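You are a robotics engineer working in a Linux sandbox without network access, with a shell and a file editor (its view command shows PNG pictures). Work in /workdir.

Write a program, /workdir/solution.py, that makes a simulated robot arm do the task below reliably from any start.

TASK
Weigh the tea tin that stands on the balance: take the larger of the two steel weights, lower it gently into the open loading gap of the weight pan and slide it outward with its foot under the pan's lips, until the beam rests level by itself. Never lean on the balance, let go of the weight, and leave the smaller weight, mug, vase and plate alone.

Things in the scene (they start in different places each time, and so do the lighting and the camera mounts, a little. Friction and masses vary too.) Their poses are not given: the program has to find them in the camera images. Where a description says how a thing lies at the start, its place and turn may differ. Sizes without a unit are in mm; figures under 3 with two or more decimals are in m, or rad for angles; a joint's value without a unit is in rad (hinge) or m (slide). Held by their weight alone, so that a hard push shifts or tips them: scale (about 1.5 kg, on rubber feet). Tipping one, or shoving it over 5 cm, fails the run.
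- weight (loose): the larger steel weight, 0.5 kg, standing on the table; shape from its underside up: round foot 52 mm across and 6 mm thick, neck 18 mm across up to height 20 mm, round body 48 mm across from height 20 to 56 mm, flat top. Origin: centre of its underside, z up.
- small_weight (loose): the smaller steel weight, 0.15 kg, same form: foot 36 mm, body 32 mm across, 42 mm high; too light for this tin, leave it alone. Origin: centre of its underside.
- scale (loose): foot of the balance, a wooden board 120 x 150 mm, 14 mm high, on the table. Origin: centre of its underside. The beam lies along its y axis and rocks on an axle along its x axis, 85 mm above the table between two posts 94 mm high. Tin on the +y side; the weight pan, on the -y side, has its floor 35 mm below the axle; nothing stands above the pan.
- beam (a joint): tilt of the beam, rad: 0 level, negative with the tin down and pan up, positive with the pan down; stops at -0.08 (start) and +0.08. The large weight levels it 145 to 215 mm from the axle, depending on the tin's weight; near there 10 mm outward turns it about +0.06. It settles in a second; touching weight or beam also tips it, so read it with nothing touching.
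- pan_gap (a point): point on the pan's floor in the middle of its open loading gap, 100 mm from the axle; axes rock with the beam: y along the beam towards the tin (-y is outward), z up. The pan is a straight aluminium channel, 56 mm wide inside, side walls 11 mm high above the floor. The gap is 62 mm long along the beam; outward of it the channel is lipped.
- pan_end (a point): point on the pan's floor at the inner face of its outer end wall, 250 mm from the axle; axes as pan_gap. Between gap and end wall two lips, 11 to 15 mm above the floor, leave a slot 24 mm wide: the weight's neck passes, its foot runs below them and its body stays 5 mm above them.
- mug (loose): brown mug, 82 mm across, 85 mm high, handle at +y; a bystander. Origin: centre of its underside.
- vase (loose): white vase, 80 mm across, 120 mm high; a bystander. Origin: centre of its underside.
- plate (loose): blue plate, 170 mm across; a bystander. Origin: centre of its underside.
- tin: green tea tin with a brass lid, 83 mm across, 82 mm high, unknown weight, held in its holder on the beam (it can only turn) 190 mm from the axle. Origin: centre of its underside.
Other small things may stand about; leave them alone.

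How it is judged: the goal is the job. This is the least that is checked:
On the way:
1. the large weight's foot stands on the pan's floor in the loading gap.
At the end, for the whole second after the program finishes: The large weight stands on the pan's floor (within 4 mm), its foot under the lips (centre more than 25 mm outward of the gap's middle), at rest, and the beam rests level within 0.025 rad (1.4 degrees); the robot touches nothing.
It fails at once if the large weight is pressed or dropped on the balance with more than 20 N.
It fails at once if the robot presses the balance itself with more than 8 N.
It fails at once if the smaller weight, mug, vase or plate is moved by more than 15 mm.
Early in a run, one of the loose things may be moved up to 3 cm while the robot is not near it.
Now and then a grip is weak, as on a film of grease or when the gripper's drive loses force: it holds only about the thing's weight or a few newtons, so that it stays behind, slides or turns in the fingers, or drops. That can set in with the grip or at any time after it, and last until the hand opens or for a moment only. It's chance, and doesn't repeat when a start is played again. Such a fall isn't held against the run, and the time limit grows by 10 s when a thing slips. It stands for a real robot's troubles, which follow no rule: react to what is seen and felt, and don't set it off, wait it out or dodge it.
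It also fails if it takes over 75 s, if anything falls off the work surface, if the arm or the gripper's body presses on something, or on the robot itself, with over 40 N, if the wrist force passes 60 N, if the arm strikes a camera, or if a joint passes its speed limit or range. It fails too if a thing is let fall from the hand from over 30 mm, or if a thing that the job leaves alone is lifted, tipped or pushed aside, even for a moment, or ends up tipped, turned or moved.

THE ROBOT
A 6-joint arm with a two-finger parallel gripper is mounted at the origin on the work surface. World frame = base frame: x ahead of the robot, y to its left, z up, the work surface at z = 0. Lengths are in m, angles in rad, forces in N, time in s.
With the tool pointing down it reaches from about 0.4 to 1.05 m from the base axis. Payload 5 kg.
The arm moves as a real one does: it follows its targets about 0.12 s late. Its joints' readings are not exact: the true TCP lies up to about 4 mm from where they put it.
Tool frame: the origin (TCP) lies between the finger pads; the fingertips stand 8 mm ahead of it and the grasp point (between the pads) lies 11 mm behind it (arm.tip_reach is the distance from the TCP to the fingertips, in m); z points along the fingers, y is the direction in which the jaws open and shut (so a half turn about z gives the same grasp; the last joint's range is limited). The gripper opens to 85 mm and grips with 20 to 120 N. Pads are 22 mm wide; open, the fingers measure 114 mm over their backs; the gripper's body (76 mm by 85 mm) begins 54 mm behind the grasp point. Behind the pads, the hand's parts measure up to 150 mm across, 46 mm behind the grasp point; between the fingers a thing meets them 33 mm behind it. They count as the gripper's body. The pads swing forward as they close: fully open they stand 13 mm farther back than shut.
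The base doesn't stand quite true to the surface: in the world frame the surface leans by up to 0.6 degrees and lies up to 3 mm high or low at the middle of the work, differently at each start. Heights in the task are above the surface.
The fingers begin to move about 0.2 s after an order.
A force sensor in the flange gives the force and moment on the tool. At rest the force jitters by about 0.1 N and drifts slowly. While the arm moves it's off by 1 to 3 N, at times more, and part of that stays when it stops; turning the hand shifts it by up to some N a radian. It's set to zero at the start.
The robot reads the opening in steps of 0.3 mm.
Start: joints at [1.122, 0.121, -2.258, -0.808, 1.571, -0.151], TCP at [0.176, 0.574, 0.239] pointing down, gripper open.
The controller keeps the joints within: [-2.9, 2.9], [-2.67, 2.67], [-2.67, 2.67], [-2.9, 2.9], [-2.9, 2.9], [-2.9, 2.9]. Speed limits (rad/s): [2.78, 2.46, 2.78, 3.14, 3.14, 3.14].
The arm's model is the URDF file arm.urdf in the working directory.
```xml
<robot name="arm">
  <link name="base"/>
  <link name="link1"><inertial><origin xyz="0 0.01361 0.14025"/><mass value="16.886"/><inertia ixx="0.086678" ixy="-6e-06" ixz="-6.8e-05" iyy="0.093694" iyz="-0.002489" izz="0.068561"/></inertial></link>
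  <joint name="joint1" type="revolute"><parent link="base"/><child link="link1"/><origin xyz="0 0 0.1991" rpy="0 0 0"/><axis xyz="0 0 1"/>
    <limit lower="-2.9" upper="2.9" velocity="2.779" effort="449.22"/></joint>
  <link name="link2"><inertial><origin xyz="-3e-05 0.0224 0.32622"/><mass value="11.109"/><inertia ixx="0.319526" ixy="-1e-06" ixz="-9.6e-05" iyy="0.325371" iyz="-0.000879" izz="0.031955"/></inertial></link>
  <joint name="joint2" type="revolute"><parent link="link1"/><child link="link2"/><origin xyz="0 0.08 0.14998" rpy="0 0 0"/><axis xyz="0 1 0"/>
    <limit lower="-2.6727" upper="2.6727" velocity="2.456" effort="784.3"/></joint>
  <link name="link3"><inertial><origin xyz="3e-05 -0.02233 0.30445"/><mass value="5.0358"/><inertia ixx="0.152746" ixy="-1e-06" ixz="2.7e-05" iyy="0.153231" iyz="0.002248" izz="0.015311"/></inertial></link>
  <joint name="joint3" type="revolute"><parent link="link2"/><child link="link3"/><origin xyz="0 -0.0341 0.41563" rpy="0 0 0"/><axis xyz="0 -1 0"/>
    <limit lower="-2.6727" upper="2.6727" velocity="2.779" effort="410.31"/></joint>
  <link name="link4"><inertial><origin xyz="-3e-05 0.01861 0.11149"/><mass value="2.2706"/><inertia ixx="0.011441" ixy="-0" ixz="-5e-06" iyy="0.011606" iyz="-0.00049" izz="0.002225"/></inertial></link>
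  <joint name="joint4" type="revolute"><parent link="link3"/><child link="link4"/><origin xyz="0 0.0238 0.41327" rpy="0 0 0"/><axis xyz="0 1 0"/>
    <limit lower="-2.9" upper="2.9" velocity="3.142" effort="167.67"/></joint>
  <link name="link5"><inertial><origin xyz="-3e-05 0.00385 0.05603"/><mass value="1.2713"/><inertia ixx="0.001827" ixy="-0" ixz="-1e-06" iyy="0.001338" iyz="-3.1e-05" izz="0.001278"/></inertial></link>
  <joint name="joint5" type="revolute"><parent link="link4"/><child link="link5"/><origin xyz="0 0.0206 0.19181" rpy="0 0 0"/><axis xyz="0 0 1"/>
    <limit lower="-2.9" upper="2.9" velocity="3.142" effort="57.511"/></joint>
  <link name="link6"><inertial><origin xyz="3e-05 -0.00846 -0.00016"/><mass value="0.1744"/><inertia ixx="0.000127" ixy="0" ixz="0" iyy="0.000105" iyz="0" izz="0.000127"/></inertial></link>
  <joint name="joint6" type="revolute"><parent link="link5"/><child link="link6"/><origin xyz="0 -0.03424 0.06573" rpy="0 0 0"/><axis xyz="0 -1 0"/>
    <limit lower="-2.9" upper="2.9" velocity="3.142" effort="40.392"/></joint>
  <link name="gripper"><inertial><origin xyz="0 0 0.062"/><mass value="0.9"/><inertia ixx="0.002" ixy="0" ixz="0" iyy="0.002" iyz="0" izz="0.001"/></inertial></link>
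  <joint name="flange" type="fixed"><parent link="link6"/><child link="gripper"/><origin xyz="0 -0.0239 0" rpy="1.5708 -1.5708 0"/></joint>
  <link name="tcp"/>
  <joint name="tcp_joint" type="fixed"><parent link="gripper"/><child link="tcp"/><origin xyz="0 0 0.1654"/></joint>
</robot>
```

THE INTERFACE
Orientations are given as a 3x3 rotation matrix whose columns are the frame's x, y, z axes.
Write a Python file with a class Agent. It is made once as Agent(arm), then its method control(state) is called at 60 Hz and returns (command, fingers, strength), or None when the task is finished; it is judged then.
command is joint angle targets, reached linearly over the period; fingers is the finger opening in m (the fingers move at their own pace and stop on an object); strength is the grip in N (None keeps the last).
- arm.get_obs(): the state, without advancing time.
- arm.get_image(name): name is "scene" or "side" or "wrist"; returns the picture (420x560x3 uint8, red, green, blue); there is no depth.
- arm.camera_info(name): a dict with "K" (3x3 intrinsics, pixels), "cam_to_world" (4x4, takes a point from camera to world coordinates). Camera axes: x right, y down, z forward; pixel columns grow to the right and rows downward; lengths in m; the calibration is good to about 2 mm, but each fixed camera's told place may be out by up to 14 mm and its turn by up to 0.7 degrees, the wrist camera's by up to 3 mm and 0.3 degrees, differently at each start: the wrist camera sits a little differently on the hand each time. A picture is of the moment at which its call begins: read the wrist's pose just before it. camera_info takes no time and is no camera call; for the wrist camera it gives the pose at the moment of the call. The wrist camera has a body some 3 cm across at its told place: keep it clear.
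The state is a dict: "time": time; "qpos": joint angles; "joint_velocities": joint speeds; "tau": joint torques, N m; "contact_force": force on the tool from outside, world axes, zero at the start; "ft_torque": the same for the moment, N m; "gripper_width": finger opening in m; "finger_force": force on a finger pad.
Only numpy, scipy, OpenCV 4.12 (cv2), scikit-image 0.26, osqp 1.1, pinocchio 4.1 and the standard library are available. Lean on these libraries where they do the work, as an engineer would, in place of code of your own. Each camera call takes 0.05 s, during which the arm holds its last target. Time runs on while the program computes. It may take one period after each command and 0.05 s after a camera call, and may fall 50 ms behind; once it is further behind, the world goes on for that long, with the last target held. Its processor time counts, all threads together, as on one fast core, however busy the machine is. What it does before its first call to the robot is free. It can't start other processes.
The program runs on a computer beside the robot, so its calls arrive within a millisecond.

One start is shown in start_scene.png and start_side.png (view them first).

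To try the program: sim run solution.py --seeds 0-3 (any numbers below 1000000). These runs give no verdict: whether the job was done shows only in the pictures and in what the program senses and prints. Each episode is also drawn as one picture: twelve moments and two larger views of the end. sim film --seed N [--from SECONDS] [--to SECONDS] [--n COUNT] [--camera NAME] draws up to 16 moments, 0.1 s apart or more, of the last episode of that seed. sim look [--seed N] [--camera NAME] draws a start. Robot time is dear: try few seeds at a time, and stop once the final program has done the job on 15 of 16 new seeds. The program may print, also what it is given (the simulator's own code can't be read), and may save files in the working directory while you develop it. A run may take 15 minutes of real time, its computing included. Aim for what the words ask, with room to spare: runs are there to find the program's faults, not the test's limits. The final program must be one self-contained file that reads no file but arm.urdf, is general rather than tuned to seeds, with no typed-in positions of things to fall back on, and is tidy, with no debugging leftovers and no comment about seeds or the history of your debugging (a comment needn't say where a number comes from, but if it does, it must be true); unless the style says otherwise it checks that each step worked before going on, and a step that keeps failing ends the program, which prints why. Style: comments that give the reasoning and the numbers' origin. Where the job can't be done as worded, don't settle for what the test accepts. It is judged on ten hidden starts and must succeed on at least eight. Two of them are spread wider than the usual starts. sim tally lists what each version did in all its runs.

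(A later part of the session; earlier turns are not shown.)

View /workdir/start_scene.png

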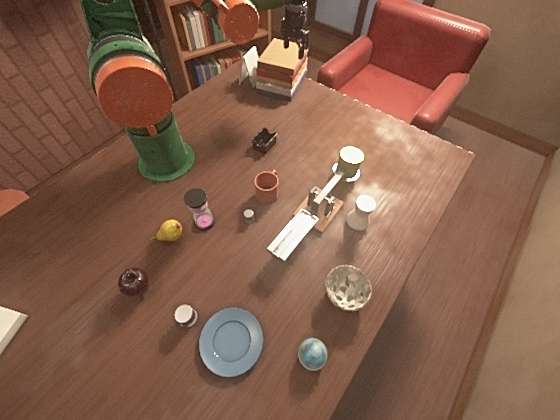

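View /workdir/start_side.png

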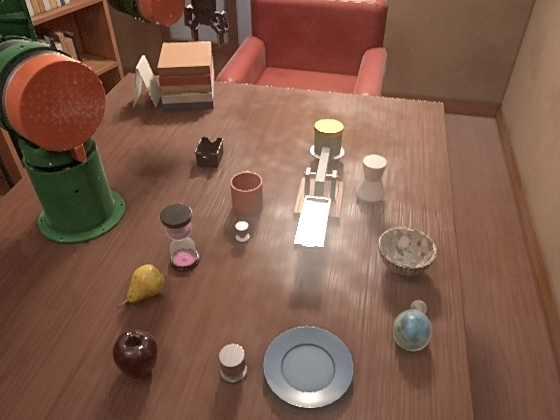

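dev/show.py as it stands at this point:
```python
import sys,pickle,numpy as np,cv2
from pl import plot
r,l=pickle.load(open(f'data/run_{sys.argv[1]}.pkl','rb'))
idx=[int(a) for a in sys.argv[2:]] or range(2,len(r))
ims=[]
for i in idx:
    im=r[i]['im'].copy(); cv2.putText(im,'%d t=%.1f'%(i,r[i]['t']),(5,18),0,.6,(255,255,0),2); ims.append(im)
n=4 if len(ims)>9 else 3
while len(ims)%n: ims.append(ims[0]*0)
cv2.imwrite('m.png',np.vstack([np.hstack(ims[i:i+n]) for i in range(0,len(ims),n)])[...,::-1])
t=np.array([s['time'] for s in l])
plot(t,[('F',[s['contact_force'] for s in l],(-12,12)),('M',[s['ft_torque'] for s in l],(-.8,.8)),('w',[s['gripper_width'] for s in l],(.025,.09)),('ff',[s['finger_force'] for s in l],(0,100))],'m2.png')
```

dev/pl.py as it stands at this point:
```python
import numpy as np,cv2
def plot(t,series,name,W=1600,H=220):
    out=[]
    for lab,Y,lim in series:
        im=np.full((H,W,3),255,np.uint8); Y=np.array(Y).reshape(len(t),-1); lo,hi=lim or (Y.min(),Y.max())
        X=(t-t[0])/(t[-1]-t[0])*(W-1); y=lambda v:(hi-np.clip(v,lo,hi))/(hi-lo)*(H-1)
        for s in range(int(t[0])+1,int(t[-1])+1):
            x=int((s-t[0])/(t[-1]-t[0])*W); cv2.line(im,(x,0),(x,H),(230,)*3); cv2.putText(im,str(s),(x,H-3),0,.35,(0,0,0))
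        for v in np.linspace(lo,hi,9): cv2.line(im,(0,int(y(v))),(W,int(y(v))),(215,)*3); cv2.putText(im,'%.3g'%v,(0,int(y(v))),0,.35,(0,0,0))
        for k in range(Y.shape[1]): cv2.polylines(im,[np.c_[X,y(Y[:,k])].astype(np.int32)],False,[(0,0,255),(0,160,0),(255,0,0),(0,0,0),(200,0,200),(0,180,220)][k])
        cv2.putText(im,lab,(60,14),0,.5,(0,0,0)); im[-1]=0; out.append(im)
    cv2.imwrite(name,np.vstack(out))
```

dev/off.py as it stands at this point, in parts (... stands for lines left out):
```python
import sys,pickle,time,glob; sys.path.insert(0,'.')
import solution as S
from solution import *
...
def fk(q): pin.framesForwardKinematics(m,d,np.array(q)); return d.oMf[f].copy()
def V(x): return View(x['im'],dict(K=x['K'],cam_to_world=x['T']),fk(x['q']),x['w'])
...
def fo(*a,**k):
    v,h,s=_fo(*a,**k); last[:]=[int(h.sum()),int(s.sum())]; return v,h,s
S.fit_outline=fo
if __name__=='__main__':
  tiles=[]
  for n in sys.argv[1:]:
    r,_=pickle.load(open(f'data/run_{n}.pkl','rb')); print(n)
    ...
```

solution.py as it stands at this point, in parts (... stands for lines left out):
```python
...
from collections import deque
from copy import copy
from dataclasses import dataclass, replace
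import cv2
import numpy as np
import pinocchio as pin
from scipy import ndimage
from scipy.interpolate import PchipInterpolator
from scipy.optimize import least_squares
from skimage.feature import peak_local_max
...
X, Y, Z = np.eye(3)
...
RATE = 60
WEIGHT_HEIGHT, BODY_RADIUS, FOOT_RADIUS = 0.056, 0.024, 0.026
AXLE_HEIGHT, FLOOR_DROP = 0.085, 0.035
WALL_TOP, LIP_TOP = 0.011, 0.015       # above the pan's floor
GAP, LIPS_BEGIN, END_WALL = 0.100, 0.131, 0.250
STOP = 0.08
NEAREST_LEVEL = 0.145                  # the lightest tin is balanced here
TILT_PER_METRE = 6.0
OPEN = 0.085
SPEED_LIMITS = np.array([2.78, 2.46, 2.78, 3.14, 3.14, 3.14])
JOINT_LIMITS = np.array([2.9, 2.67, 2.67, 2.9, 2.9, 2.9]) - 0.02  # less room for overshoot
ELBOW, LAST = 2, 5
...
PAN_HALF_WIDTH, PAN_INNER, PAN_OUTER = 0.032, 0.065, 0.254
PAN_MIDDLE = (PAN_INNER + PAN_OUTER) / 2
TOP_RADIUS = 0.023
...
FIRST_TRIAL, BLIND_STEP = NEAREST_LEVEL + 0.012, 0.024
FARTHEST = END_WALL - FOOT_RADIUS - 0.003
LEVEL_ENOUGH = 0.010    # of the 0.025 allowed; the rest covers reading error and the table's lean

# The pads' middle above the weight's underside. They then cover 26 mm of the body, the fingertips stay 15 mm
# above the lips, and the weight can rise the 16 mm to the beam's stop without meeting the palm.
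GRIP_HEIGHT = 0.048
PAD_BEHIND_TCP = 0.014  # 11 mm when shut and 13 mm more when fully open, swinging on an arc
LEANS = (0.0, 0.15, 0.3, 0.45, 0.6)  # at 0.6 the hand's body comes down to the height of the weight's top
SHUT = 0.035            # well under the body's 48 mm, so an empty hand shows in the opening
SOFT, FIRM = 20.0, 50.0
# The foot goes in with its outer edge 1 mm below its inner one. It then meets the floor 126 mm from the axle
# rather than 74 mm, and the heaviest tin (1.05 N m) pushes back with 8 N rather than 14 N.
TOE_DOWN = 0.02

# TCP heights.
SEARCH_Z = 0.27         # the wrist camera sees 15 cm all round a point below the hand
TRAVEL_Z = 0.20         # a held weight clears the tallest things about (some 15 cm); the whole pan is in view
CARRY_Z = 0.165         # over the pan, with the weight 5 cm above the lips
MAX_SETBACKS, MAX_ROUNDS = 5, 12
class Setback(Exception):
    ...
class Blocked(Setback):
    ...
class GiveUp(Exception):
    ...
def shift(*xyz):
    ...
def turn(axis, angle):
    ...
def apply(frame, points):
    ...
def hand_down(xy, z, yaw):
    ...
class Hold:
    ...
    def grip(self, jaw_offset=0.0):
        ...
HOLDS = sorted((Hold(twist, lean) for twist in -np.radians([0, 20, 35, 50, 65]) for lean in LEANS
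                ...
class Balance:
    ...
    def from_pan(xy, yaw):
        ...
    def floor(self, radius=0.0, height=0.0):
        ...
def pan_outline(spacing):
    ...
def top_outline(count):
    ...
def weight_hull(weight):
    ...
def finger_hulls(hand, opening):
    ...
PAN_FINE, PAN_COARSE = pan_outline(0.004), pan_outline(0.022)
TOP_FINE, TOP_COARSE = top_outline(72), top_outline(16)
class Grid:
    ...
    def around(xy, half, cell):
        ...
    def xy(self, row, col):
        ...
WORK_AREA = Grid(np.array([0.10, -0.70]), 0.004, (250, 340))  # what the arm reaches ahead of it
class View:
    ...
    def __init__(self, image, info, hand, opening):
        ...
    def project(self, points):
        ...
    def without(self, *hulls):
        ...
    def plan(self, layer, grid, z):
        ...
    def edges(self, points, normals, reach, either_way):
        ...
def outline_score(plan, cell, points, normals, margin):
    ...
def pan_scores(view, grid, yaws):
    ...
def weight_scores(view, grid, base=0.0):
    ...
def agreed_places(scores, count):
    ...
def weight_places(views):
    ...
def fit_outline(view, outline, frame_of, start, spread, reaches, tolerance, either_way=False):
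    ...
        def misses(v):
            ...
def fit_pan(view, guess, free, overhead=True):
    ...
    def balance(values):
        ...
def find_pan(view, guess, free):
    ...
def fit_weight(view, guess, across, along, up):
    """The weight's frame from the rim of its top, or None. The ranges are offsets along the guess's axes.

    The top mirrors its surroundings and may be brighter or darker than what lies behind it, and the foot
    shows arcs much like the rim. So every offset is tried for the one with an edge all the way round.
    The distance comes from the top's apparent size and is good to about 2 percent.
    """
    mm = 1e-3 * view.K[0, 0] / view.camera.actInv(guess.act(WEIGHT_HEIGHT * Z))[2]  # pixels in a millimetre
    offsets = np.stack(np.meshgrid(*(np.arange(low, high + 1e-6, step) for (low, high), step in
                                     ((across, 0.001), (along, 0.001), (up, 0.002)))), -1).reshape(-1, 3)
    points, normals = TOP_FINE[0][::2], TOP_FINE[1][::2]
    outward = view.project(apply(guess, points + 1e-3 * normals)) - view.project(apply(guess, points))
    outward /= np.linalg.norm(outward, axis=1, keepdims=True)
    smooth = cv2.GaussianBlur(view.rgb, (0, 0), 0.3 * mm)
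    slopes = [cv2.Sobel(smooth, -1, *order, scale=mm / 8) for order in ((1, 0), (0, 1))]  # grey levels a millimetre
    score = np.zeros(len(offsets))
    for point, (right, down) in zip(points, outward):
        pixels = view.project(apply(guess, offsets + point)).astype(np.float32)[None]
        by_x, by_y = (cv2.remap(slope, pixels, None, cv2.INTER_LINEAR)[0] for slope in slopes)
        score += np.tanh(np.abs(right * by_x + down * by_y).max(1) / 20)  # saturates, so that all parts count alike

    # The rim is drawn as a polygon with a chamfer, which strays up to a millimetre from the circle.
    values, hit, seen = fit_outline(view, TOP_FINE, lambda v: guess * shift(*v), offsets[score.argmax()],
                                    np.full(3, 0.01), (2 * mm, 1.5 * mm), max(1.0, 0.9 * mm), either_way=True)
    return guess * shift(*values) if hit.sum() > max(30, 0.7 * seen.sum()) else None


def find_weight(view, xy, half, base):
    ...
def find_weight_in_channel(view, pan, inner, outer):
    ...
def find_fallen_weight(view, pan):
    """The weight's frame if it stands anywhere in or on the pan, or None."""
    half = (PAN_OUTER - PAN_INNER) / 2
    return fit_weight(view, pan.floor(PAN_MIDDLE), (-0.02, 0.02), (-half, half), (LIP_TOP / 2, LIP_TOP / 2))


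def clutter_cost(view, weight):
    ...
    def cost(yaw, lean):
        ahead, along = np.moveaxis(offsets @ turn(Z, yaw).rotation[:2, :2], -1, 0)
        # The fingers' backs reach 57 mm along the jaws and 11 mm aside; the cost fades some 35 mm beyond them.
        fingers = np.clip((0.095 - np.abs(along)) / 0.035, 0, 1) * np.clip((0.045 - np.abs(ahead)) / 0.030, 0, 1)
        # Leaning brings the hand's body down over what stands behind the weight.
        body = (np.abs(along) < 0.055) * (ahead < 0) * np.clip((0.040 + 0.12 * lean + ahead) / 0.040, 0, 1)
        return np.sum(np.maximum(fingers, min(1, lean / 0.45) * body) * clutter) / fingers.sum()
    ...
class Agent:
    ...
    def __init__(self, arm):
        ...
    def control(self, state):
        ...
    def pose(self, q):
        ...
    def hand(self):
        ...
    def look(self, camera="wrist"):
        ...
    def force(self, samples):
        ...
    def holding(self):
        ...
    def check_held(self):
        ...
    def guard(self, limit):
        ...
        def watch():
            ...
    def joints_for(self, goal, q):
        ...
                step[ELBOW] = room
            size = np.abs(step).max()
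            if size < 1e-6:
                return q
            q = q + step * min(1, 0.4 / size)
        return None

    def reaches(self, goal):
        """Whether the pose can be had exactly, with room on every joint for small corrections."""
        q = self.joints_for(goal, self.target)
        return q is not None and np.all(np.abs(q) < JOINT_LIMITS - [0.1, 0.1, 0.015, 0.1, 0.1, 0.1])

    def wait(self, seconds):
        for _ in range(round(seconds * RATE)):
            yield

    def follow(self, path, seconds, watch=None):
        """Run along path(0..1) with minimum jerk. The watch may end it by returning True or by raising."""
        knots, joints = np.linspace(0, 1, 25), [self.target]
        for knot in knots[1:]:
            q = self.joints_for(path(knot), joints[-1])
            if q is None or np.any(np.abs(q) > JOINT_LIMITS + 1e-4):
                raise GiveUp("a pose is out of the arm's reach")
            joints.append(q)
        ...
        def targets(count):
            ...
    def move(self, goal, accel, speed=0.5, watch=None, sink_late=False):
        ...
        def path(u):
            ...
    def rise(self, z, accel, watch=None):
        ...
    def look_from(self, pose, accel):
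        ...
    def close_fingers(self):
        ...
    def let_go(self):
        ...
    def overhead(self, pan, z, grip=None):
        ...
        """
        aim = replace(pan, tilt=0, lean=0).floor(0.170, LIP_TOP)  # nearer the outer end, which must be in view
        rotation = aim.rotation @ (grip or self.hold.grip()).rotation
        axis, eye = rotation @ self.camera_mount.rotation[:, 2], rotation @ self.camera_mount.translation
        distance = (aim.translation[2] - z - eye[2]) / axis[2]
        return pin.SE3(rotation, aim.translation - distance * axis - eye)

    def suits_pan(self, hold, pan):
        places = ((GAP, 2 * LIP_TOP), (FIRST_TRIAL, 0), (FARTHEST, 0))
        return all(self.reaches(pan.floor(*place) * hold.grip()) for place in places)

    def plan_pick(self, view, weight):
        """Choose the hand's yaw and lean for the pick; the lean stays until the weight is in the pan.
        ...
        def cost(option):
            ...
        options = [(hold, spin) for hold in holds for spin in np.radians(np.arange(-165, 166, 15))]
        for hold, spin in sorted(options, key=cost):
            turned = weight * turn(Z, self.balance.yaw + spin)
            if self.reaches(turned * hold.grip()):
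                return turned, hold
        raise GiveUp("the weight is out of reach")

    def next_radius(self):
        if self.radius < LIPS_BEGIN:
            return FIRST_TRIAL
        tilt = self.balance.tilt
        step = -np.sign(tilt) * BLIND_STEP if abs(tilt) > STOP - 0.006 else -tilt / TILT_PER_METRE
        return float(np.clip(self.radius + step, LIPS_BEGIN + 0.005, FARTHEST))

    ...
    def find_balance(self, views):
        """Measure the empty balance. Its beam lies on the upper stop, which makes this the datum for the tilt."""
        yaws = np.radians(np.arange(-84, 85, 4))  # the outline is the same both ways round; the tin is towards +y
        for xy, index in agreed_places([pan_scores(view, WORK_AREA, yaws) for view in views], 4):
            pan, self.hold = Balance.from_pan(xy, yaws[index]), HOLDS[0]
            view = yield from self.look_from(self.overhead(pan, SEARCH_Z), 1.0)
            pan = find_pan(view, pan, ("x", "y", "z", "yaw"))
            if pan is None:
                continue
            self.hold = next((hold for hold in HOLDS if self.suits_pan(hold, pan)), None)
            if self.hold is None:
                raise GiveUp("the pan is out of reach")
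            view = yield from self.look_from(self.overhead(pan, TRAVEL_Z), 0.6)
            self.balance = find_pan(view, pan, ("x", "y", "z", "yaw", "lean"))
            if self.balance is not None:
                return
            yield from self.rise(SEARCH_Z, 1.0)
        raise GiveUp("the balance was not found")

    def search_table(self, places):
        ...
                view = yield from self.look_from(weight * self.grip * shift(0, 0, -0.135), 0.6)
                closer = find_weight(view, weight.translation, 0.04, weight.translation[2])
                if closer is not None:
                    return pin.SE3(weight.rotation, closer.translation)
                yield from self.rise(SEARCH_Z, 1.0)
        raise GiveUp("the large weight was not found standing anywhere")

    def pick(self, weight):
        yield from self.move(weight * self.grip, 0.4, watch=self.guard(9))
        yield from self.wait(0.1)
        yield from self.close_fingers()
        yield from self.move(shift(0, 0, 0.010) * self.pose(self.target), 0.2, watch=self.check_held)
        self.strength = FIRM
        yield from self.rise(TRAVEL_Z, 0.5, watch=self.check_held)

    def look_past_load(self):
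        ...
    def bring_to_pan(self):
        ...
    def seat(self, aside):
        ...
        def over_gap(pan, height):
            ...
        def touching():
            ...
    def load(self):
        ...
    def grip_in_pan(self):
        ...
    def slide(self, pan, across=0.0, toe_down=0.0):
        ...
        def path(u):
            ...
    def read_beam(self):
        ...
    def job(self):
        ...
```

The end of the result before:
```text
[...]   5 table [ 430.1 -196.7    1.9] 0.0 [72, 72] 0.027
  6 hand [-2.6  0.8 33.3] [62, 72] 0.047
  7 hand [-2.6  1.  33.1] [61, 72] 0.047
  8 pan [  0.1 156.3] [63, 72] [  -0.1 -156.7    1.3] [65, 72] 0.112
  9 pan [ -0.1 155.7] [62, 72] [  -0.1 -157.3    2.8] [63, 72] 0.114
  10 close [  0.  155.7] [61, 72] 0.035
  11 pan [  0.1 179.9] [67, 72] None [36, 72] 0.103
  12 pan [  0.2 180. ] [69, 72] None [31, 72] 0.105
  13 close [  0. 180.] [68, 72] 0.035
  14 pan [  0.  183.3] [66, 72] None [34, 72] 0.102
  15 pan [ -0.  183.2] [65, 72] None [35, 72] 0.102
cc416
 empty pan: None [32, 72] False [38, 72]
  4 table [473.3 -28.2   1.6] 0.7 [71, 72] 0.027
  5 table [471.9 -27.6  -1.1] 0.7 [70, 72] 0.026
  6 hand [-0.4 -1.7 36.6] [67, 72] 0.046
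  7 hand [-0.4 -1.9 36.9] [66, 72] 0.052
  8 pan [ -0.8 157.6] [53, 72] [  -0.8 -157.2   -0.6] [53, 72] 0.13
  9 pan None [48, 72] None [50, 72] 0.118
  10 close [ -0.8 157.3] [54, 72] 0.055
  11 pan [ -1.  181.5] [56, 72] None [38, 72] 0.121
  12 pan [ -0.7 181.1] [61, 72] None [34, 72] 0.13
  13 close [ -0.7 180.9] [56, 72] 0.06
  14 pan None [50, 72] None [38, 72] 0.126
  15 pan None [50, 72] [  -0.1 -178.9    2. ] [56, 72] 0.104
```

```bash
cd /workdir; cat dev/ed.py - > dev/edit3.py <<'E'
rep('(up, 0.002))))','(up, 0.008 / mm))))')
rep('''    return guess * shift(*values) if hit.sum() > max(30, 0.7 * seen.sum()) else None''','''    # Chance edges on the empty pan match up to 55 percent of the rim, the real rim 65 percent or more.
    return guess * shift(*values) if hit.sum() > max(30, 0.62 * seen.sum()) else None''')
rep('(LIP_TOP / 2, LIP_TOP / 2))','(0, LIP_TOP + 0.002))')
save()
E
python3 dev/edit3.py; python3 dev/off.py f8b06 | tail -12; cat solution.py dev/tail.py > dev/rec.py; sim run dev/rec.py --seeds 2,7,4,9
```

```text
f8b06
seed 2: ran (34.63 s, 0.18 s of it while the program computed)
  peaks (forces smoothed over 0.04 s; joint_speed as a share of its limit): {'wrist_N': 10.85, 'joint_speed': 0.51}
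  printed:
       4.4 find_balance (array([ 0.4644,  0.192 ,  0.0854, -0.1108,  0.0149, -0.08  ]), -35, 0.3) [107, 107]
       6.9 search_table (array([ 0.521 , -0.0047,  0.0004]), -0.52, 0.3) [72, 72]
       12.5 bring_to_pan (array([ 0.464 ,  0.192 ,  0.0854, -0.1098,  0.0149, -0.08  ]), array([-0.0018, -0.0027,  0.0378])) [66, 66]
       16.8 seat (array([ 0.4634,  0.1914,  0.0853, -0.1098,  0.0149, -0.05  ]), array([-0.0017, -0.0026,  0.0377])) [65, 65]
       20.9 read_beam [ 0.4643  0.1919  0.0854 -0.1106  0.0149 -0.0791] [107, 107]
    Weight 157.2 mm from the axle, beam at -0.0791 rad.
       23.6 grip_in_pan (array([ 0.4641,  0.1915,  0.0856, -0.1106,  0.0149, -0.0791]), -0.0005, 0.1564) [63, 72]
       27.3 read_beam [ 0.4643  0.192   0.0854 -0.1109  0.0149  0.0117] [107, 107]
    Weight 179.7 mm from the axle, beam at +0.0117 rad.
       30.1 grip_in_pan (array([ 0.4643,  0.1917,  0.0855, -0.1109,  0.0149,  0.0117]), 0.0, 0.1797) [59, 72]
       33.3 read_beam [ 0.4643  0.192   0.0854 -0.1107  0.0149  0.0007] [107, 107]
    Weight 177.7 mm from the axle, beam at +0.0007 rad.
    The beam rests level.
    data/run_6bdf0.pkl
seed 7: ran (35.18 s, 0.17 s of it while the program computed)
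  peaks (forces smoothed over 0.04 s; joint_speed as a share of its limit): {'wrist_N': 8.47, 'joint_speed': 0.42}
  printed:
       4.0 find_balance (array([ 0.4895,  0.2502,  0.0899, -0.0378,  0.0163, -0.08  ]), 0, 0.0) [126, 126]
       6.8 search_table (array([ 0.4819, -0.1319,  0.0027]), -0.0, 0.0) [72, 72]
       13.0 bring_to_pan (array([ 0.4894,  0.25  ,  0.0899, -0.038 ,  0.0163, -0.08  ]), array([-0.0013, -0.0017,  0.0381])) [62, 62]
       17.5 seat (array([ 0.4892,  0.25  ,  0.0892, -0.038 ,  0.0163, -0.05  ]), array([-0.0014, -0.0018,  0.0369])) [44, 44]
       21.6 read_beam [ 0.4895  0.2501  0.0899 -0.0378  0.0163 -0.079 ] [126, 126]
    Weight 157.1 mm from the axle, beam at -0.0790 rad.
       24.4 grip_in_pan (array([ 0.4893,  0.2501,  0.0897, -0.0378,  0.0163, -0.079 ]), -0.0, 0.1571) [56, 72]
       27.9 read_beam [ 0.4896  0.2501  0.0899 -0.0382  0.0163  0.018 ] [126, 126]
    Weight 181.3 mm from the axle, beam at +0.0180 rad.
       30.7 grip_in_pan (array([ 0.4895,  0.2498,  0.0893, -0.0382,  0.0163,  0.018 ]), -0.0003, 0.1808) [59, 72]
       33.8 read_beam [ 0.4896  0.25    0.0899 -0.0381  0.0163  0.0017] [126, 126]
    Weight 177.6 mm from the axle, beam at +0.0017 rad.
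    The beam rests level.
    data/run_6dd48.pkl
seed 4: ran (35.78 s, 0.22 s of it while the program computed)
  peaks (forces smoothed over 0.04 s; joint_speed as a share of its limit): {'wrist_N': 8.39, 'joint_speed': 0.58}
  printed:
       4.8 find_balance (array([ 0.5959,  0.0999,  0.0854, -0.1097,  0.0023, -0.08  ]), 0, 0.0) [126, 126]
       7.5 search_table (array([0.462 , 0.0658, 0.0027]), 1.05, 0.0) [72, 72]
       13.6 bring_to_pan (array([ 0.5958,  0.0999,  0.0854, -0.1105,  0.0023, -0.08  ]), array([-0.0006, -0.0018,  0.0371])) [62, 62]
       18.1 seat (array([ 0.5954,  0.0999,  0.0848, -0.1105,  0.0023, -0.05  ]), array([-0.0006, -0.0023,  0.0365])) [44, 44]
       22.2 read_beam [ 0.5958  0.0999  0.0854 -0.1095  0.0023 -0.0806] [126, 126]
    Weight 157.8 mm from the axle, beam at -0.0806 rad.
       24.9 grip_in_pan (array([ 0.5953,  0.0995,  0.0846, -0.1095,  0.0023, -0.0806]), -0.0001, 0.1571) [56, 72]
       28.5 read_beam [ 0.596   0.0998  0.0854 -0.1112  0.0023  0.011 ] [126, 126]
    Weight 181.7 mm from the axle, beam at +0.0110 rad.
       31.3 grip_in_pan (array([ 0.5957,  0.0998,  0.0847, -0.1112,  0.0023,  0.011 ]), -0.0, 0.1817) [53, 72]
       34.4 read_beam [ 0.596   0.0999  0.0854 -0.111   0.0023 -0.0003] [126, 126]
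    Weight 180.0 mm from the axle, beam at -0.0003 rad.
    The beam rests level.
    data/run_702c8.pkl
seed 9: ran (50.95 s, 0.25 s of it while the program computed)
  peaks (forces smoothed over 0.04 s; joint_speed as a share of its limit): {'wrist_N': 11.0, 'joint_speed': 0.63}
  printed:
       4.9 find_balance (array([ 0.4959,  0.0256,  0.0847,  0.2346, -0.0075, -0.08  ]), 0, 0.0) [126, 126]
       10.2 search_table (array([ 0.3953, -0.1155,  0.0043]), 2.88, 0.6) [72, 72]
       29.1 bring_to_pan (array([ 0.4944,  0.0262,  0.0847,  0.2367, -0.0075, -0.08  ]), array([ 0.0008, -0.0066,  0.0383])) [69, 69]
       33.0 seat (array([ 0.4944,  0.0261,  0.085 ,  0.2367, -0.0075, -0.05  ]), array([ 0.0007, -0.0066,  0.0402])) [79, 79]
       37.3 read_beam [ 0.4958  0.0256  0.0847  0.2349 -0.0075 -0.0787] [126, 126]
    Weight 156.4 mm from the axle, beam at -0.0787 rad.
       40.0 grip_in_pan (array([ 0.4953,  0.0261,  0.0844,  0.2349, -0.0075, -0.0787]), -0.0002, 0.1563) [59, 72]
       43.6 read_beam [ 0.4959  0.0256  0.0847  0.2344 -0.0075 -0.0698] [126, 126]
    Weight 180.1 mm from the axle, beam at -0.0698 rad.
       46.3 grip_in_pan (array([ 0.4956,  0.0262,  0.0844,  0.2344, -0.0075, -0.0698]), -0.0, 0.1801) [60, 72]
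       49.6 read_beam [ 0.4959  0.0256  0.0847  0.2339 -0.0075 -0.0049] [126, 126]
    Weight 191.6 mm from the axle, beam at -0.0049 rad.
    The beam rests level.
    data/run_67350.pkl
seed 2 drawn, picture: /workdir/pics/film_18_2.png
seed 4 drawn, picture: /workdir/pics/film_18_4.png
seed 7 drawn, picture: /workdir/pics/film_18_7.png
seed 9 drawn, picture: /workdir/pics/film_18_9.png
4 run
Traceback (most recent call last):
  File "/workdir/dev/off.py", line 19, in <module>
    print(' empty pan:',find_weight_in_channel(vs[3],pan,.092,.225),last[:],find_fallen_weight(vs[3],pan) is not None,last[:])
                                                                            ~~~~~~~~~~~~~~~~~~^^^^^^^^^^^
  File "/workdir/solution.py", line 411, in find_fallen_weight
    return fit_weight(view, pan.floor(PAN_MIDDLE), (-0.02, 0.02), (-half, half), (0, LIP_TOP + 0.002))
  File "/workdir/solution.py", line 373, in fit_weight
    by_x, by_y = (cv2.remap(slope, pixels, None, cv2.INTER_LINEAR)[0] for slope in slopes)
    ^^^^^^^^^^
  File "/workdir/solution.py", line 373, in <genexpr>
    by_x, by_y = (cv2.remap(slope, pixels, None, cv2.INTER_LINEAR)[0] for slope in slopes)
                  ~~~~~~~~~^^^^^^^^^^^^^^^^^^^^^^^^^^^^^^^^^^^^^^^
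cv2.error: OpenCV(4.12.0) /io/opencv/modules/imgproc/src/imgwarp.cpp:1713: error: (-215:Assertion failed) dst.cols < SHRT_MAX && dst.rows < SHRT_MAX && src.cols < SHRT_MAX && src.rows < SHRT_MAX in function 'remap'
```

```bash
cd /workdir; python3 dev/show.py 67350 3 4 5 6 7 9; python3 - <<'E'
import sys; sys.path.insert(0,'dev')
import pickle,numpy as np
from pl import plot
r,l=pickle.load(open('data/run_67350.pkl','rb')); l=[s for s in l if s['time']<32]
plot(np.array([s['time'] for s in l]),[('q',[s['cmd'] for s in l],(-3,3)),('qd',[s['joint_velocities'] for s in l],(-2,2))],'m2.png',H=350)
E
```

View /workdir/m.png

View /workdir/m2.png

View /workdir/pics/film_18_9.png

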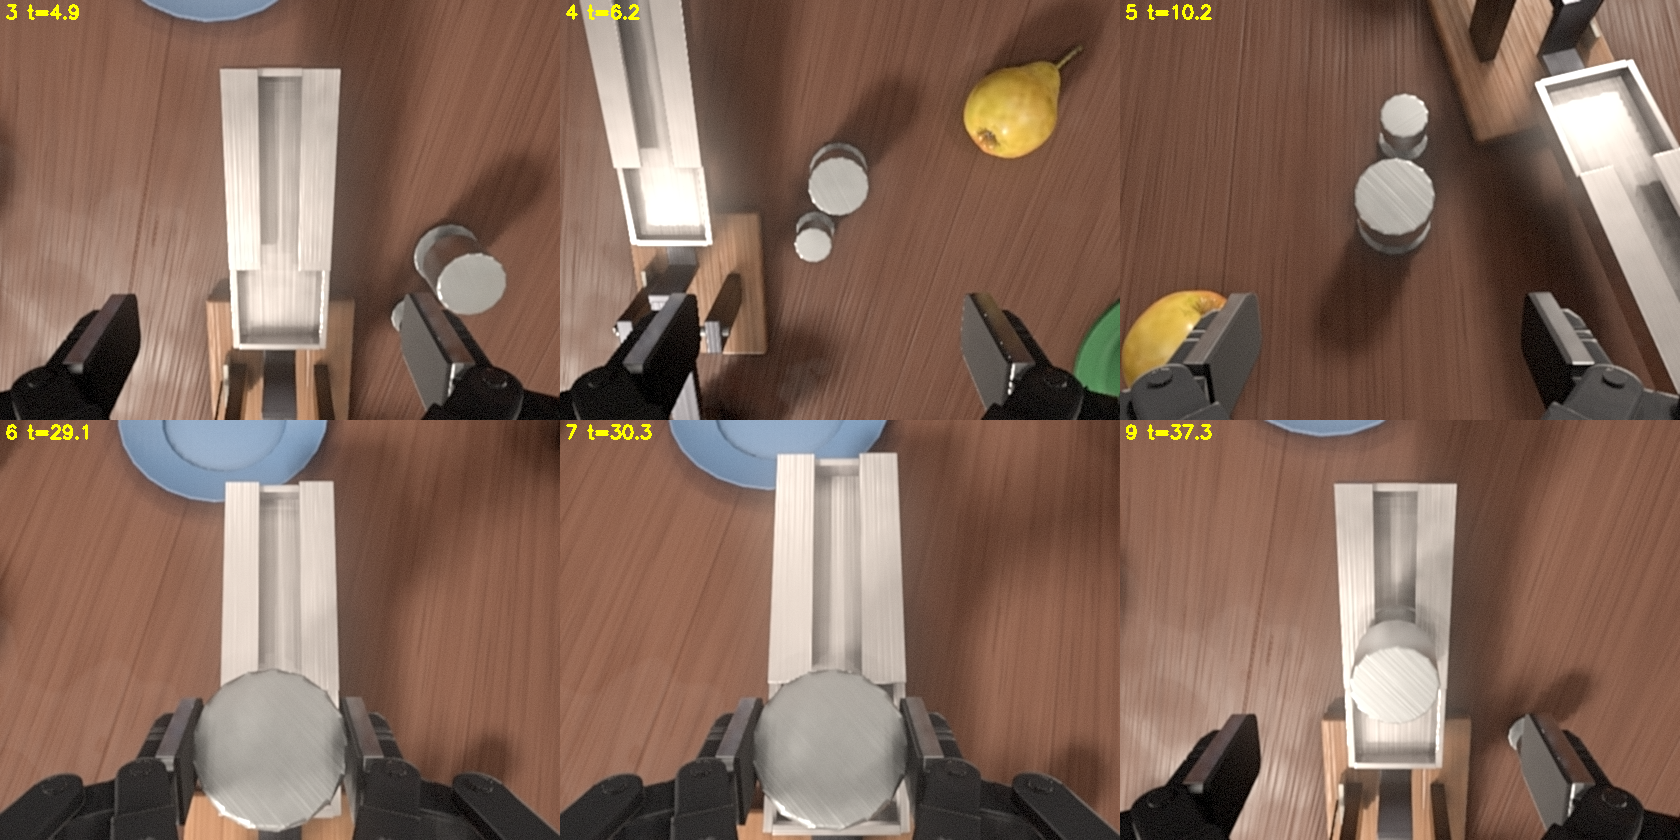

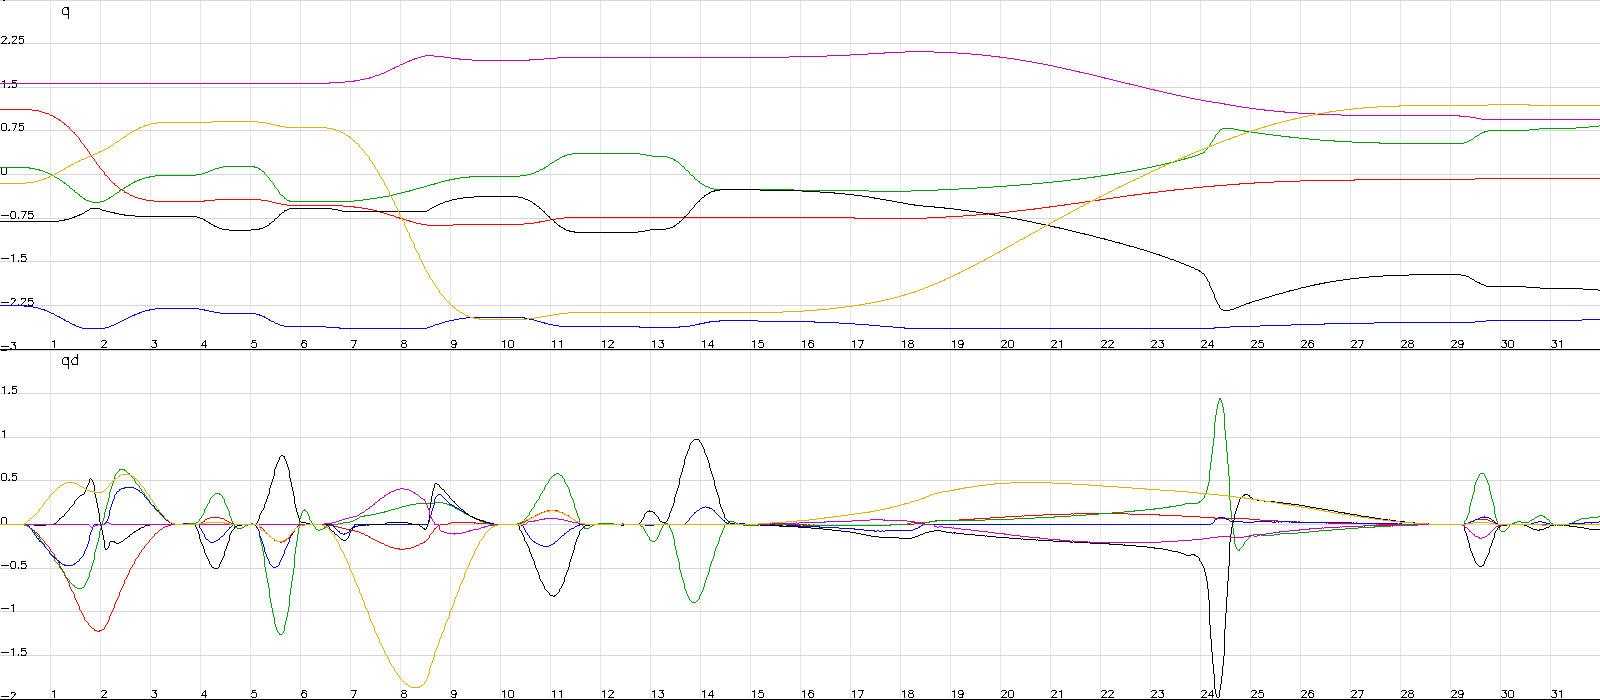

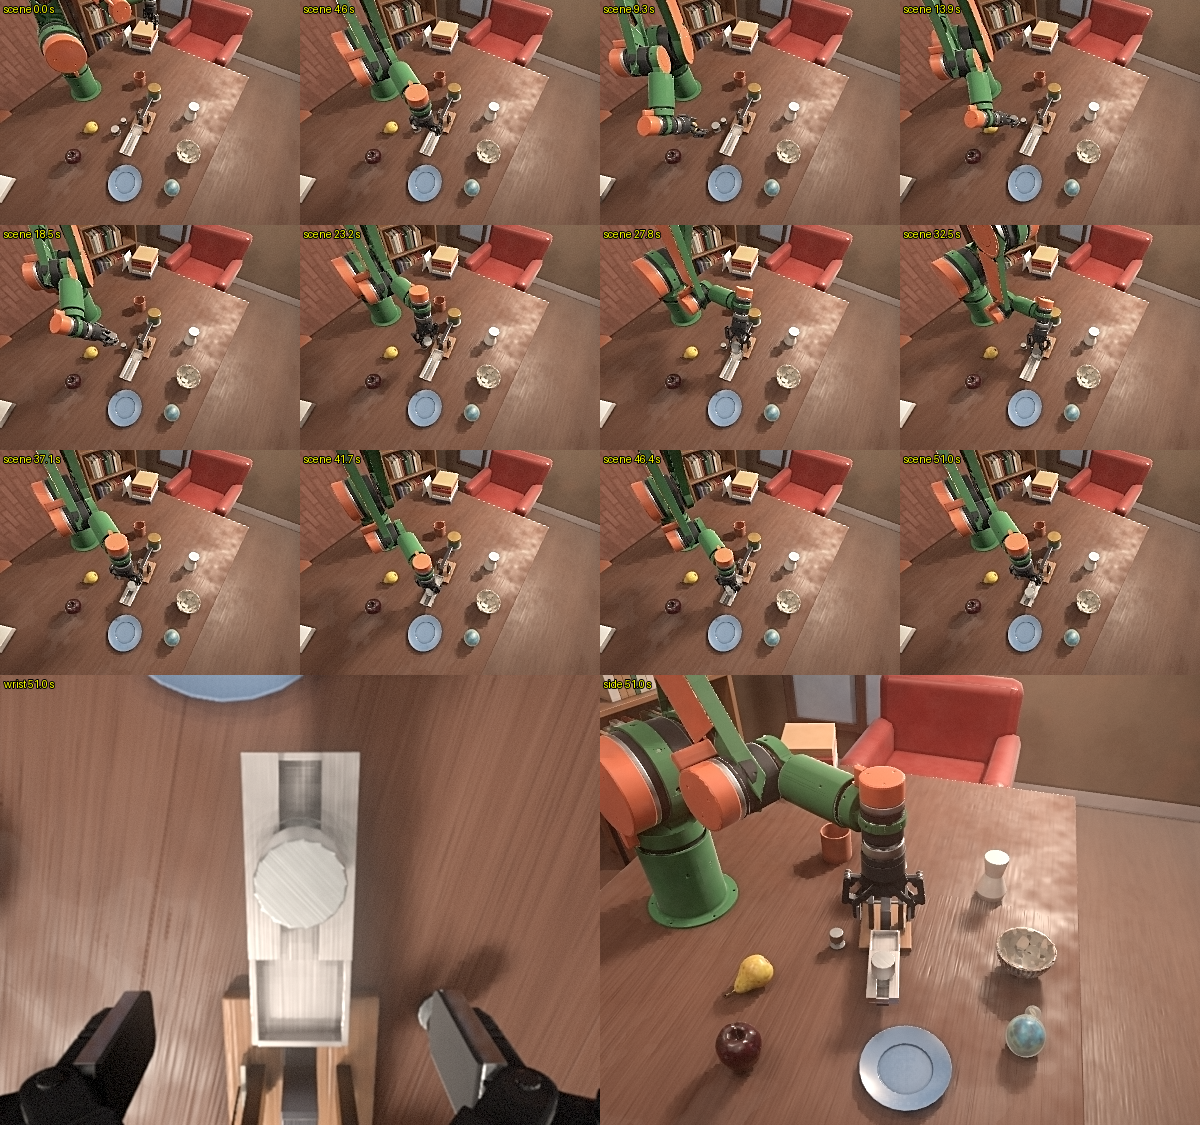

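```bash
cd /workdir; cat dev/ed.py - > dev/edit4.py <<'E'
rep('''        pixels = view.project(apply(guess, offsets + point)).astype(np.float32)[None]
        by_x, by_y = (cv2.remap(slope, pixels, None, cv2.INTER_LINEAR)[0] for slope in slopes)
''','''        pixels = view.project(apply(guess, offsets + point)).astype(np.float32).reshape(len(axes[1]), -1, 2)
        by_x, by_y = (cv2.remap(slope, pixels, None, cv2.INTER_LINEAR).reshape(-1, 3) for slope in slopes)
''')
between('    offsets = np.stack(np.meshgrid','    points, normals = TOP_FINE[0][::2]','''    axes = [np.arange(low, high + 1e-6, step)
            for (low, high), step in ((across, 0.001), (along, 0.001), (up, 0.008 / mm))]
    offsets = np.stack(np.meshgrid(*axes), -1).reshape(-1, 3)
''')
between('    def reaches','    def wait','''    def reaches(self, goal):
        """Whether the pose can be had exactly, with room on every joint for small corrections.

        Leaning towards the base is ruled out: it brings the wrist down among the things on the table.
        """
        outward = goal.translation[:2] / np.linalg.norm(goal.translation[:2])
        if goal.rotation[:2, 2] @ outward > 0.12:  # the beam's own tilt and the toe-down angle add up to 0.08
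            return False
        q = self.joints_for(goal, self.target)
        return q is not None and np.all(np.abs(q) < JOINT_LIMITS - [0.1, 0.1, 0.015, 0.1, 0.1, 0.1])

''')
between('    def suits_pan','    def next_radius','''    def holds_for(self, pan, farthest):
        """The holds, plainest first, in which the hand reaches from above the gap out to a radius."""
        places = ((GAP, 2 * LIP_TOP), (FIRST_TRIAL, 0), (farthest, 0))
        return (hold for hold in HOLDS if all(self.reaches(pan.floor(*place) * hold.grip()) for place in places))

    def plan_pick(self, view, weight):
        """Choose the hand's yaw and lean for the pick; the lean stays until the weight is in the pan.

        Returns the weight's frame, turned to suit the yaw, and the hold for loading.
        """
        clutter = clutter_cost(view, weight)
        by_lean = {}
        for hold in self.holds_for(self.balance, FIRST_TRIAL):
            by_lean.setdefault(hold.lean, hold)

        def cost(option):
            hold, spin = option
            yaw = self.balance.yaw + spin + hold.twist - np.pi / 2
            return clutter(yaw, hold.lean) + 0.01 * abs(spin) + 0.08 * hold.lean  # clear room counts most

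        # A quarter turn each way gives every direction of the jaws, and a leaning hand never sweeps past the base.
        options = [(hold, spin) for hold in by_lean.values() for spin in np.radians(np.arange(-90, 91, 10))]
        for hold, spin in sorted(options, key=cost):
            turned = weight * turn(Z, self.balance.yaw + spin)
            if self.reaches(turned * hold.grip()):
                return turned, hold
        raise GiveUp("the weight is out of reach")

''')
rep('next((hold for hold in HOLDS if self.suits_pan(hold, pan)), None)','next(self.holds_for(pan, FARTHEST), None)')
rep('''SHUT = 0.035 ''','''NARROW = 0.068          # on the table: 10 mm of room each side of the weight, and less need of it beyond
SHUT = 0.035 ''')
rep('''    def pick(self, weight):
''','''    def pick(self, weight):
        self.fingers = NARROW
''')
rep('''The fingers' backs reach 57 mm along the jaws and 11 mm aside; the cost fades some 35 mm beyond them.''','''The fingers' backs reach 49 mm along the jaws and 11 mm aside; the cost fades some 35 mm beyond them.''')
rep('np.clip((0.095 - np.abs(along)) / 0.035','np.clip((0.085 - np.abs(along)) / 0.030')
rep('''        # Leaning brings the hand's body down over what stands behind the weight.''','''        # Leaning brings the hand's body down behind the weight; that counts half, as only tall things meet it.''')
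rep('min(1, lean / 0.45) * body','0.5 * min(1, lean / 0.45) * body')
save()
E
python3 dev/edit4.py
cat > dev/plan.py <<'E'
from off import *
class Arm:
    def __init__(s,x): s.x=x
    def get_obs(s): return dict(qpos=s.x['q'],gripper_width=.085,contact_force=np.zeros(3),time=0)
    def camera_info(s,c): return dict(K=s.x['K'],cam_to_world=s.x['T'])
tiles=[]
for n in sys.argv[1:]:
    r,_=pickle.load(open(f'data/run_{n}.pkl','rb')); vs=[V(x) for x in r[:5]]; yaws=np.radians(np.arange(-84,85,4))
    xy,i=agreed_places([pan_scores(v,WORK_AREA,yaws) for v in vs[:2]],4)[0]
    pan=find_pan(vs[2],Balance.from_pan(xy,yaws[i]),('x','y','z','yaw'))
    a=Agent(Arm(r[4])); a.balance=pan; w=find_weight(vs[4],weight_places(vs[:2])[0],.12,0); t=time.time(); w2,h=a.plan_pick(vs[4],w); print(n,h,pin.log3(w2.rotation)[2]-pan.yaw,time.time()-t)
    hand=w2*h.grip(); im=r[4]['im'].copy()
    for box,c in (([(-.011,y,-.002) for y in(.034,.049)]+[(.011,y,-.002) for y in(.049,.034)],(255,0,0)),([(-.011,-y,-.002) for y in(.034,.049)]+[(.011,-y,-.002) for y in(.049,.034)],(255,0,0)),([(-.04,-.043,-.068),(.04,-.043,-.068),(.04,.043,-.068),(-.04,.043,-.068)],(0,255,0))):
        P=apply(hand,np.array(box)); P[:,2]=.05; cv2.polylines(im,[vs[4].project(P).astype(np.int32)],True,c)
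    tiles.append(im)
while len(tiles)%3: tiles.append(tiles[0]*0)
cv2.imwrite('m.png',np.vstack([np.hstack(tiles[i:i+3]) for i in range(0,len(tiles),3)])[...,::-1])
E
python3 dev/plan.py 67350 7e453 f8b06 6bdf0 702c8 6dd48
cat > dev/kin.py <<'E'
# kinematic dry run of the motion sequence over wide random layouts
from off import *
r,_=pickle.load(open('data/run_67350.pkl','rb')); x=r[3]
mount=fk(x['q']).actInv(pin.SE3(x['T'])); q0=np.array([1.122,0.121,-2.258,-0.808,1.571,-0.151])
class Arm:
    def get_obs(s): return dict(qpos=q0,gripper_width=.085,contact_force=np.zeros(3),time=0)
    def camera_info(s,c): return dict(cam_to_world=(fk(q0)*mount).homogeneous)
rng=np.random.default_rng(0); bad=0; T=[]; import collections; H=collections.Counter()
for k in range(300):
    a=Agent(Arm()); pan=Balance(rng.uniform(.43,.70),rng.uniform(-.02,.28),.085,rng.uniform(-.45,.55)); w=shift(rng.uniform(.35,.66),rng.uniform(-.38,.12),0)
    ph=rng.uniform(0,np.pi); S.clutter_cost=lambda v,w:(lambda yaw,lean:.3*np.cos(yaw+ph)**2)
    durs=[]; low=[9]
    def go(g):
        n=0
        for _ in g:
            n+=1
            if n%5==0: a.pose(a.target); low[0]=min(low[0],a.data.oMi[4].translation[2])
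        durs.append(n/60)
    try:
        go(a.move(a.overhead(pan,SEARCH_Z),1.)); a.hold=next(a.holds_for(pan,FARTHEST),None)
        if a.hold is None: raise GiveUp('pan')
        a.balance=pan; go(a.move(a.overhead(pan,TRAVEL_Z),.6))
        go(a.move(hand_down(w.translation,SEARCH_Z,pan.yaw+a.hold.twist-np.pi/2),1.))
        w2,h=a.plan_pick(None,w); g=h.grip(); H[(round(np.degrees(h.twist)),h.lean)]+=1
        go(a.move(w2*g*shift(0,0,-.135),.6)); go(a.move(w2*g,.4)); go(a.rise(TRAVEL_Z,.5)); go(a.move(a.overhead(pan,CARRY_Z,g),.5,speed=.3,sink_late=True))
        go(a.move(pan.floor(GAP,.027)*turn(X,.02)*g,.4)); e=0
        for gg,rr in ((g,(.1,.157)),(a.hold.grip(),(.157,.22))):
          for rad in rr:
            for tl in (-.08,0,.07) if rad>.1 else (-.05,):
              P=replace(pan,tilt=tl).floor(rad)*gg; go(a.move(P,1)); durs.pop(); e=max(e,np.linalg.norm(pin.log6(a.pose(a.target).actInv(P)).vector))
          go(a.move(a.overhead(pan,TRAVEL_Z),.6))
        T.append(sum(durs))
        if max(durs[1:])>4.2 or durs[0]>5 or e>1e-3 or low[0]<.17: print(k,np.round([pan.x,pan.y,pan.yaw,*w.translation[:2]],2).tolist(),h,np.array(durs),'err %.3f low %.3f'%(e,low[0]))
    except GiveUp as e: bad+=1; print(k,np.round([pan.x,pan.y,pan.yaw,*w.translation[:2]],2).tolist(),e,len(durs))
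print(bad,np.percentile(T,[10,50,90,100]),H)
E
python3 dev/kin.py
```

View /workdir/m.png

```text
67350 Hold(twist=np.float64(-0.3490658503988659), lean=0.45) -0.6981317007977318 0.18969273567199707
7e453 Hold(twist=np.float64(-0.0), lean=0.0) -0.6981317007977318 0.0892643928527832
f8b06 Hold(twist=np.float64(-0.0), lean=0.3) -0.6981317007977317 0.15229344367980957
6bdf0 Hold(twist=np.float64(-0.3490658503988659), lean=0.3) -0.8726646259971649 0.05280804634094238
702c8 Hold(twist=np.float64(-0.0), lean=0.0) 1.0471975511965976 0.0704038143157959
6dd48 Hold(twist=np.float64(-0.0), lean=0.0) 0.0 0.08538317680358887
3 [0.51, 0.11, -0.42, 0.39, -0.04] Hold(twist=np.float64(-0.0), lean=0.45) [2.6 0.9 0.8 1.1 1.4 1.4 1.1 0.8 1.1 1.2] err 0.007 low 0.313
25 [0.43, 0.09, -0.37, 0.55, -0.24] Hold(twist=np.float64(-0.3490658503988659), lean=0.6) [2.7 1.1 1.2 1.2 1.4 1.4 1.7 0.9 1.2 1.3] err 0.020 low 0.353
39 [0.46, 0.15, -0.25, 0.6, -0.14] Hold(twist=np.float64(-0.6108652381980153), lean=0.3) [2.5 1.  1.1 1.  1.4 1.4 1.6 1.  1.1 1.3] err 0.012 low 0.226
44 [0.53, 0.11, 0.09, 0.38, -0.18] a pose is out of the arm's reach 5
67 [0.46, -0.02, -0.13, 0.66, -0.25] a pose is out of the arm's reach 0
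73 [0.49, 0.19, 0.25, 0.41, 0.11] a pose is out of the arm's reach 5
87 [0.47, -0.02, -0.02, 0.59, -0.07] a pose is out of the arm's reach 0
94 [0.46, 0.0, 0.08, 0.4, 0.02] a pose is out of the arm's reach 0
101 [0.46, 0.18, -0.44, 0.41, -0.17] Hold(twist=np.float64(-0.6108652381980153), lean=0.3) [2.3 1.1 1.2 1.  1.4 1.4 1.6 1.  1.2 1.3] err 0.060 low 0.301
105 [0.5, 0.26, -0.42, 0.41, -0.26] Hold(twist=np.float64(-0.0), lean=0.15) [2.1 0.9 1.5 1.1 1.4 1.4 2.4 1.  1.1 1.2] err 0.014 low 0.290
123 [0.48, 0.21, -0.18, 0.53, -0.06] Hold(twist=np.float64(-0.0), lean=0.15) [2.3 0.9 0.9 1.  1.4 1.4 1.3 1.  1.1 1.2] err 0.007 low 0.267
139 [0.48, 0.21, -0.43, 0.52, -0.28] Hold(twist=np.float64(-0.3490658503988659), lean=0.3) [2.2 1.  1.5 1.  1.4 1.4 2.4 0.9 1.1 1.3] err 0.032 low 0.315
166 [0.45, 0.09, -0.29, 0.47, -0.37] Hold(twist=np.float64(-0.3490658503988659), lean=0.45) [2.7 1.  1.4 1.1 1.4 1.4 2.1 0.9 1.1 1.3] err 0.023 low 0.336
169 [0.45, 0.26, -0.3, 0.38, 0.11] Hold(twist=np.float64(-0.0), lean=0.45) [2.1 1.  0.7 1.1 1.4 1.4 0.9 0.8 1.1 1.3] err 0.039 low 0.331
171 [0.47, 0.01, 0.07, 0.53, -0.12] a pose is out of the arm's reach 0
176 [0.5, 0.26, -0.34, 0.59, -0.37] Hold(twist=np.float64(-0.0), lean=0.0) [2.1 0.9 1.9 1.  1.4 1.4 3.1 1.1 1.1 1.2] err 0.038 low 0.258
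182 [0.51, 0.21, -0.43, 0.39, -0.25] Hold(twist=np.float64(-0.0), lean=0.15) [2.3 0.9 1.4 1.  2.1 3.4 2.1 1.  1.1 1.2] err 0.039 low 0.223
201 [0.64, 0.07, -0.39, 0.42, -0.11] a pose is out of the arm's reach 5
208 [0.45, -0.01, -0.23, 0.39, 0.02] a pose is out of the arm's reach 0
220 [0.44, 0.05, -0.37, 0.4, -0.32] a pose is out of the arm's reach 0
221 [0.49, -0.02, -0.42, 0.66, -0.26] a pose is out of the arm's reach 0
243 [0.47, 0.04, -0.43, 0.56, 0.11] a pose is out of the arm's reach 0
247 [0.55, -0.0, -0.13, 0.63, -0.08] a pose is out of the arm's reach 0
250 [0.44, 0.18, -0.44, 0.37, -0.37] Hold(twist=np.float64(-0.3490658503988659), lean=0.45) [2.3 1.1 1.7 1.2 1.4 1.4 2.6 0.9 1.2 1.3] err 0.065 low 0.332
269 [0.56, 0.01, -0.42, 0.46, 0.04] a pose is out of the arm's reach 0
270 [0.46, -0.01, 0.08, 0.43, -0.06] a pose is out of the arm's reach 0
298 [0.45, 0.21, -0.17, 0.56, -0.24] Hold(twist=np.float64(-0.3490658503988659), lean=0.3) [2.3 1.  1.4 1.  1.4 1.4 2.1 0.9 1.1 1.3] err 0.028 low 0.213
14 [12.7 13.7 14.8 16.6] Counter({(0, 0.0): 199, (0, 0.45): 15, (0, 0.6): 13, (0, 0.15): 13, (-20, 0.3): 9, (-20, 0.6): 8, (-20, 0.15): 8, (0, 0.3): 6, (-35, 0.3): 6, (-35, 0.45): 6, (-20, 0.45): 4, (-35, 0.6): 2})
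```

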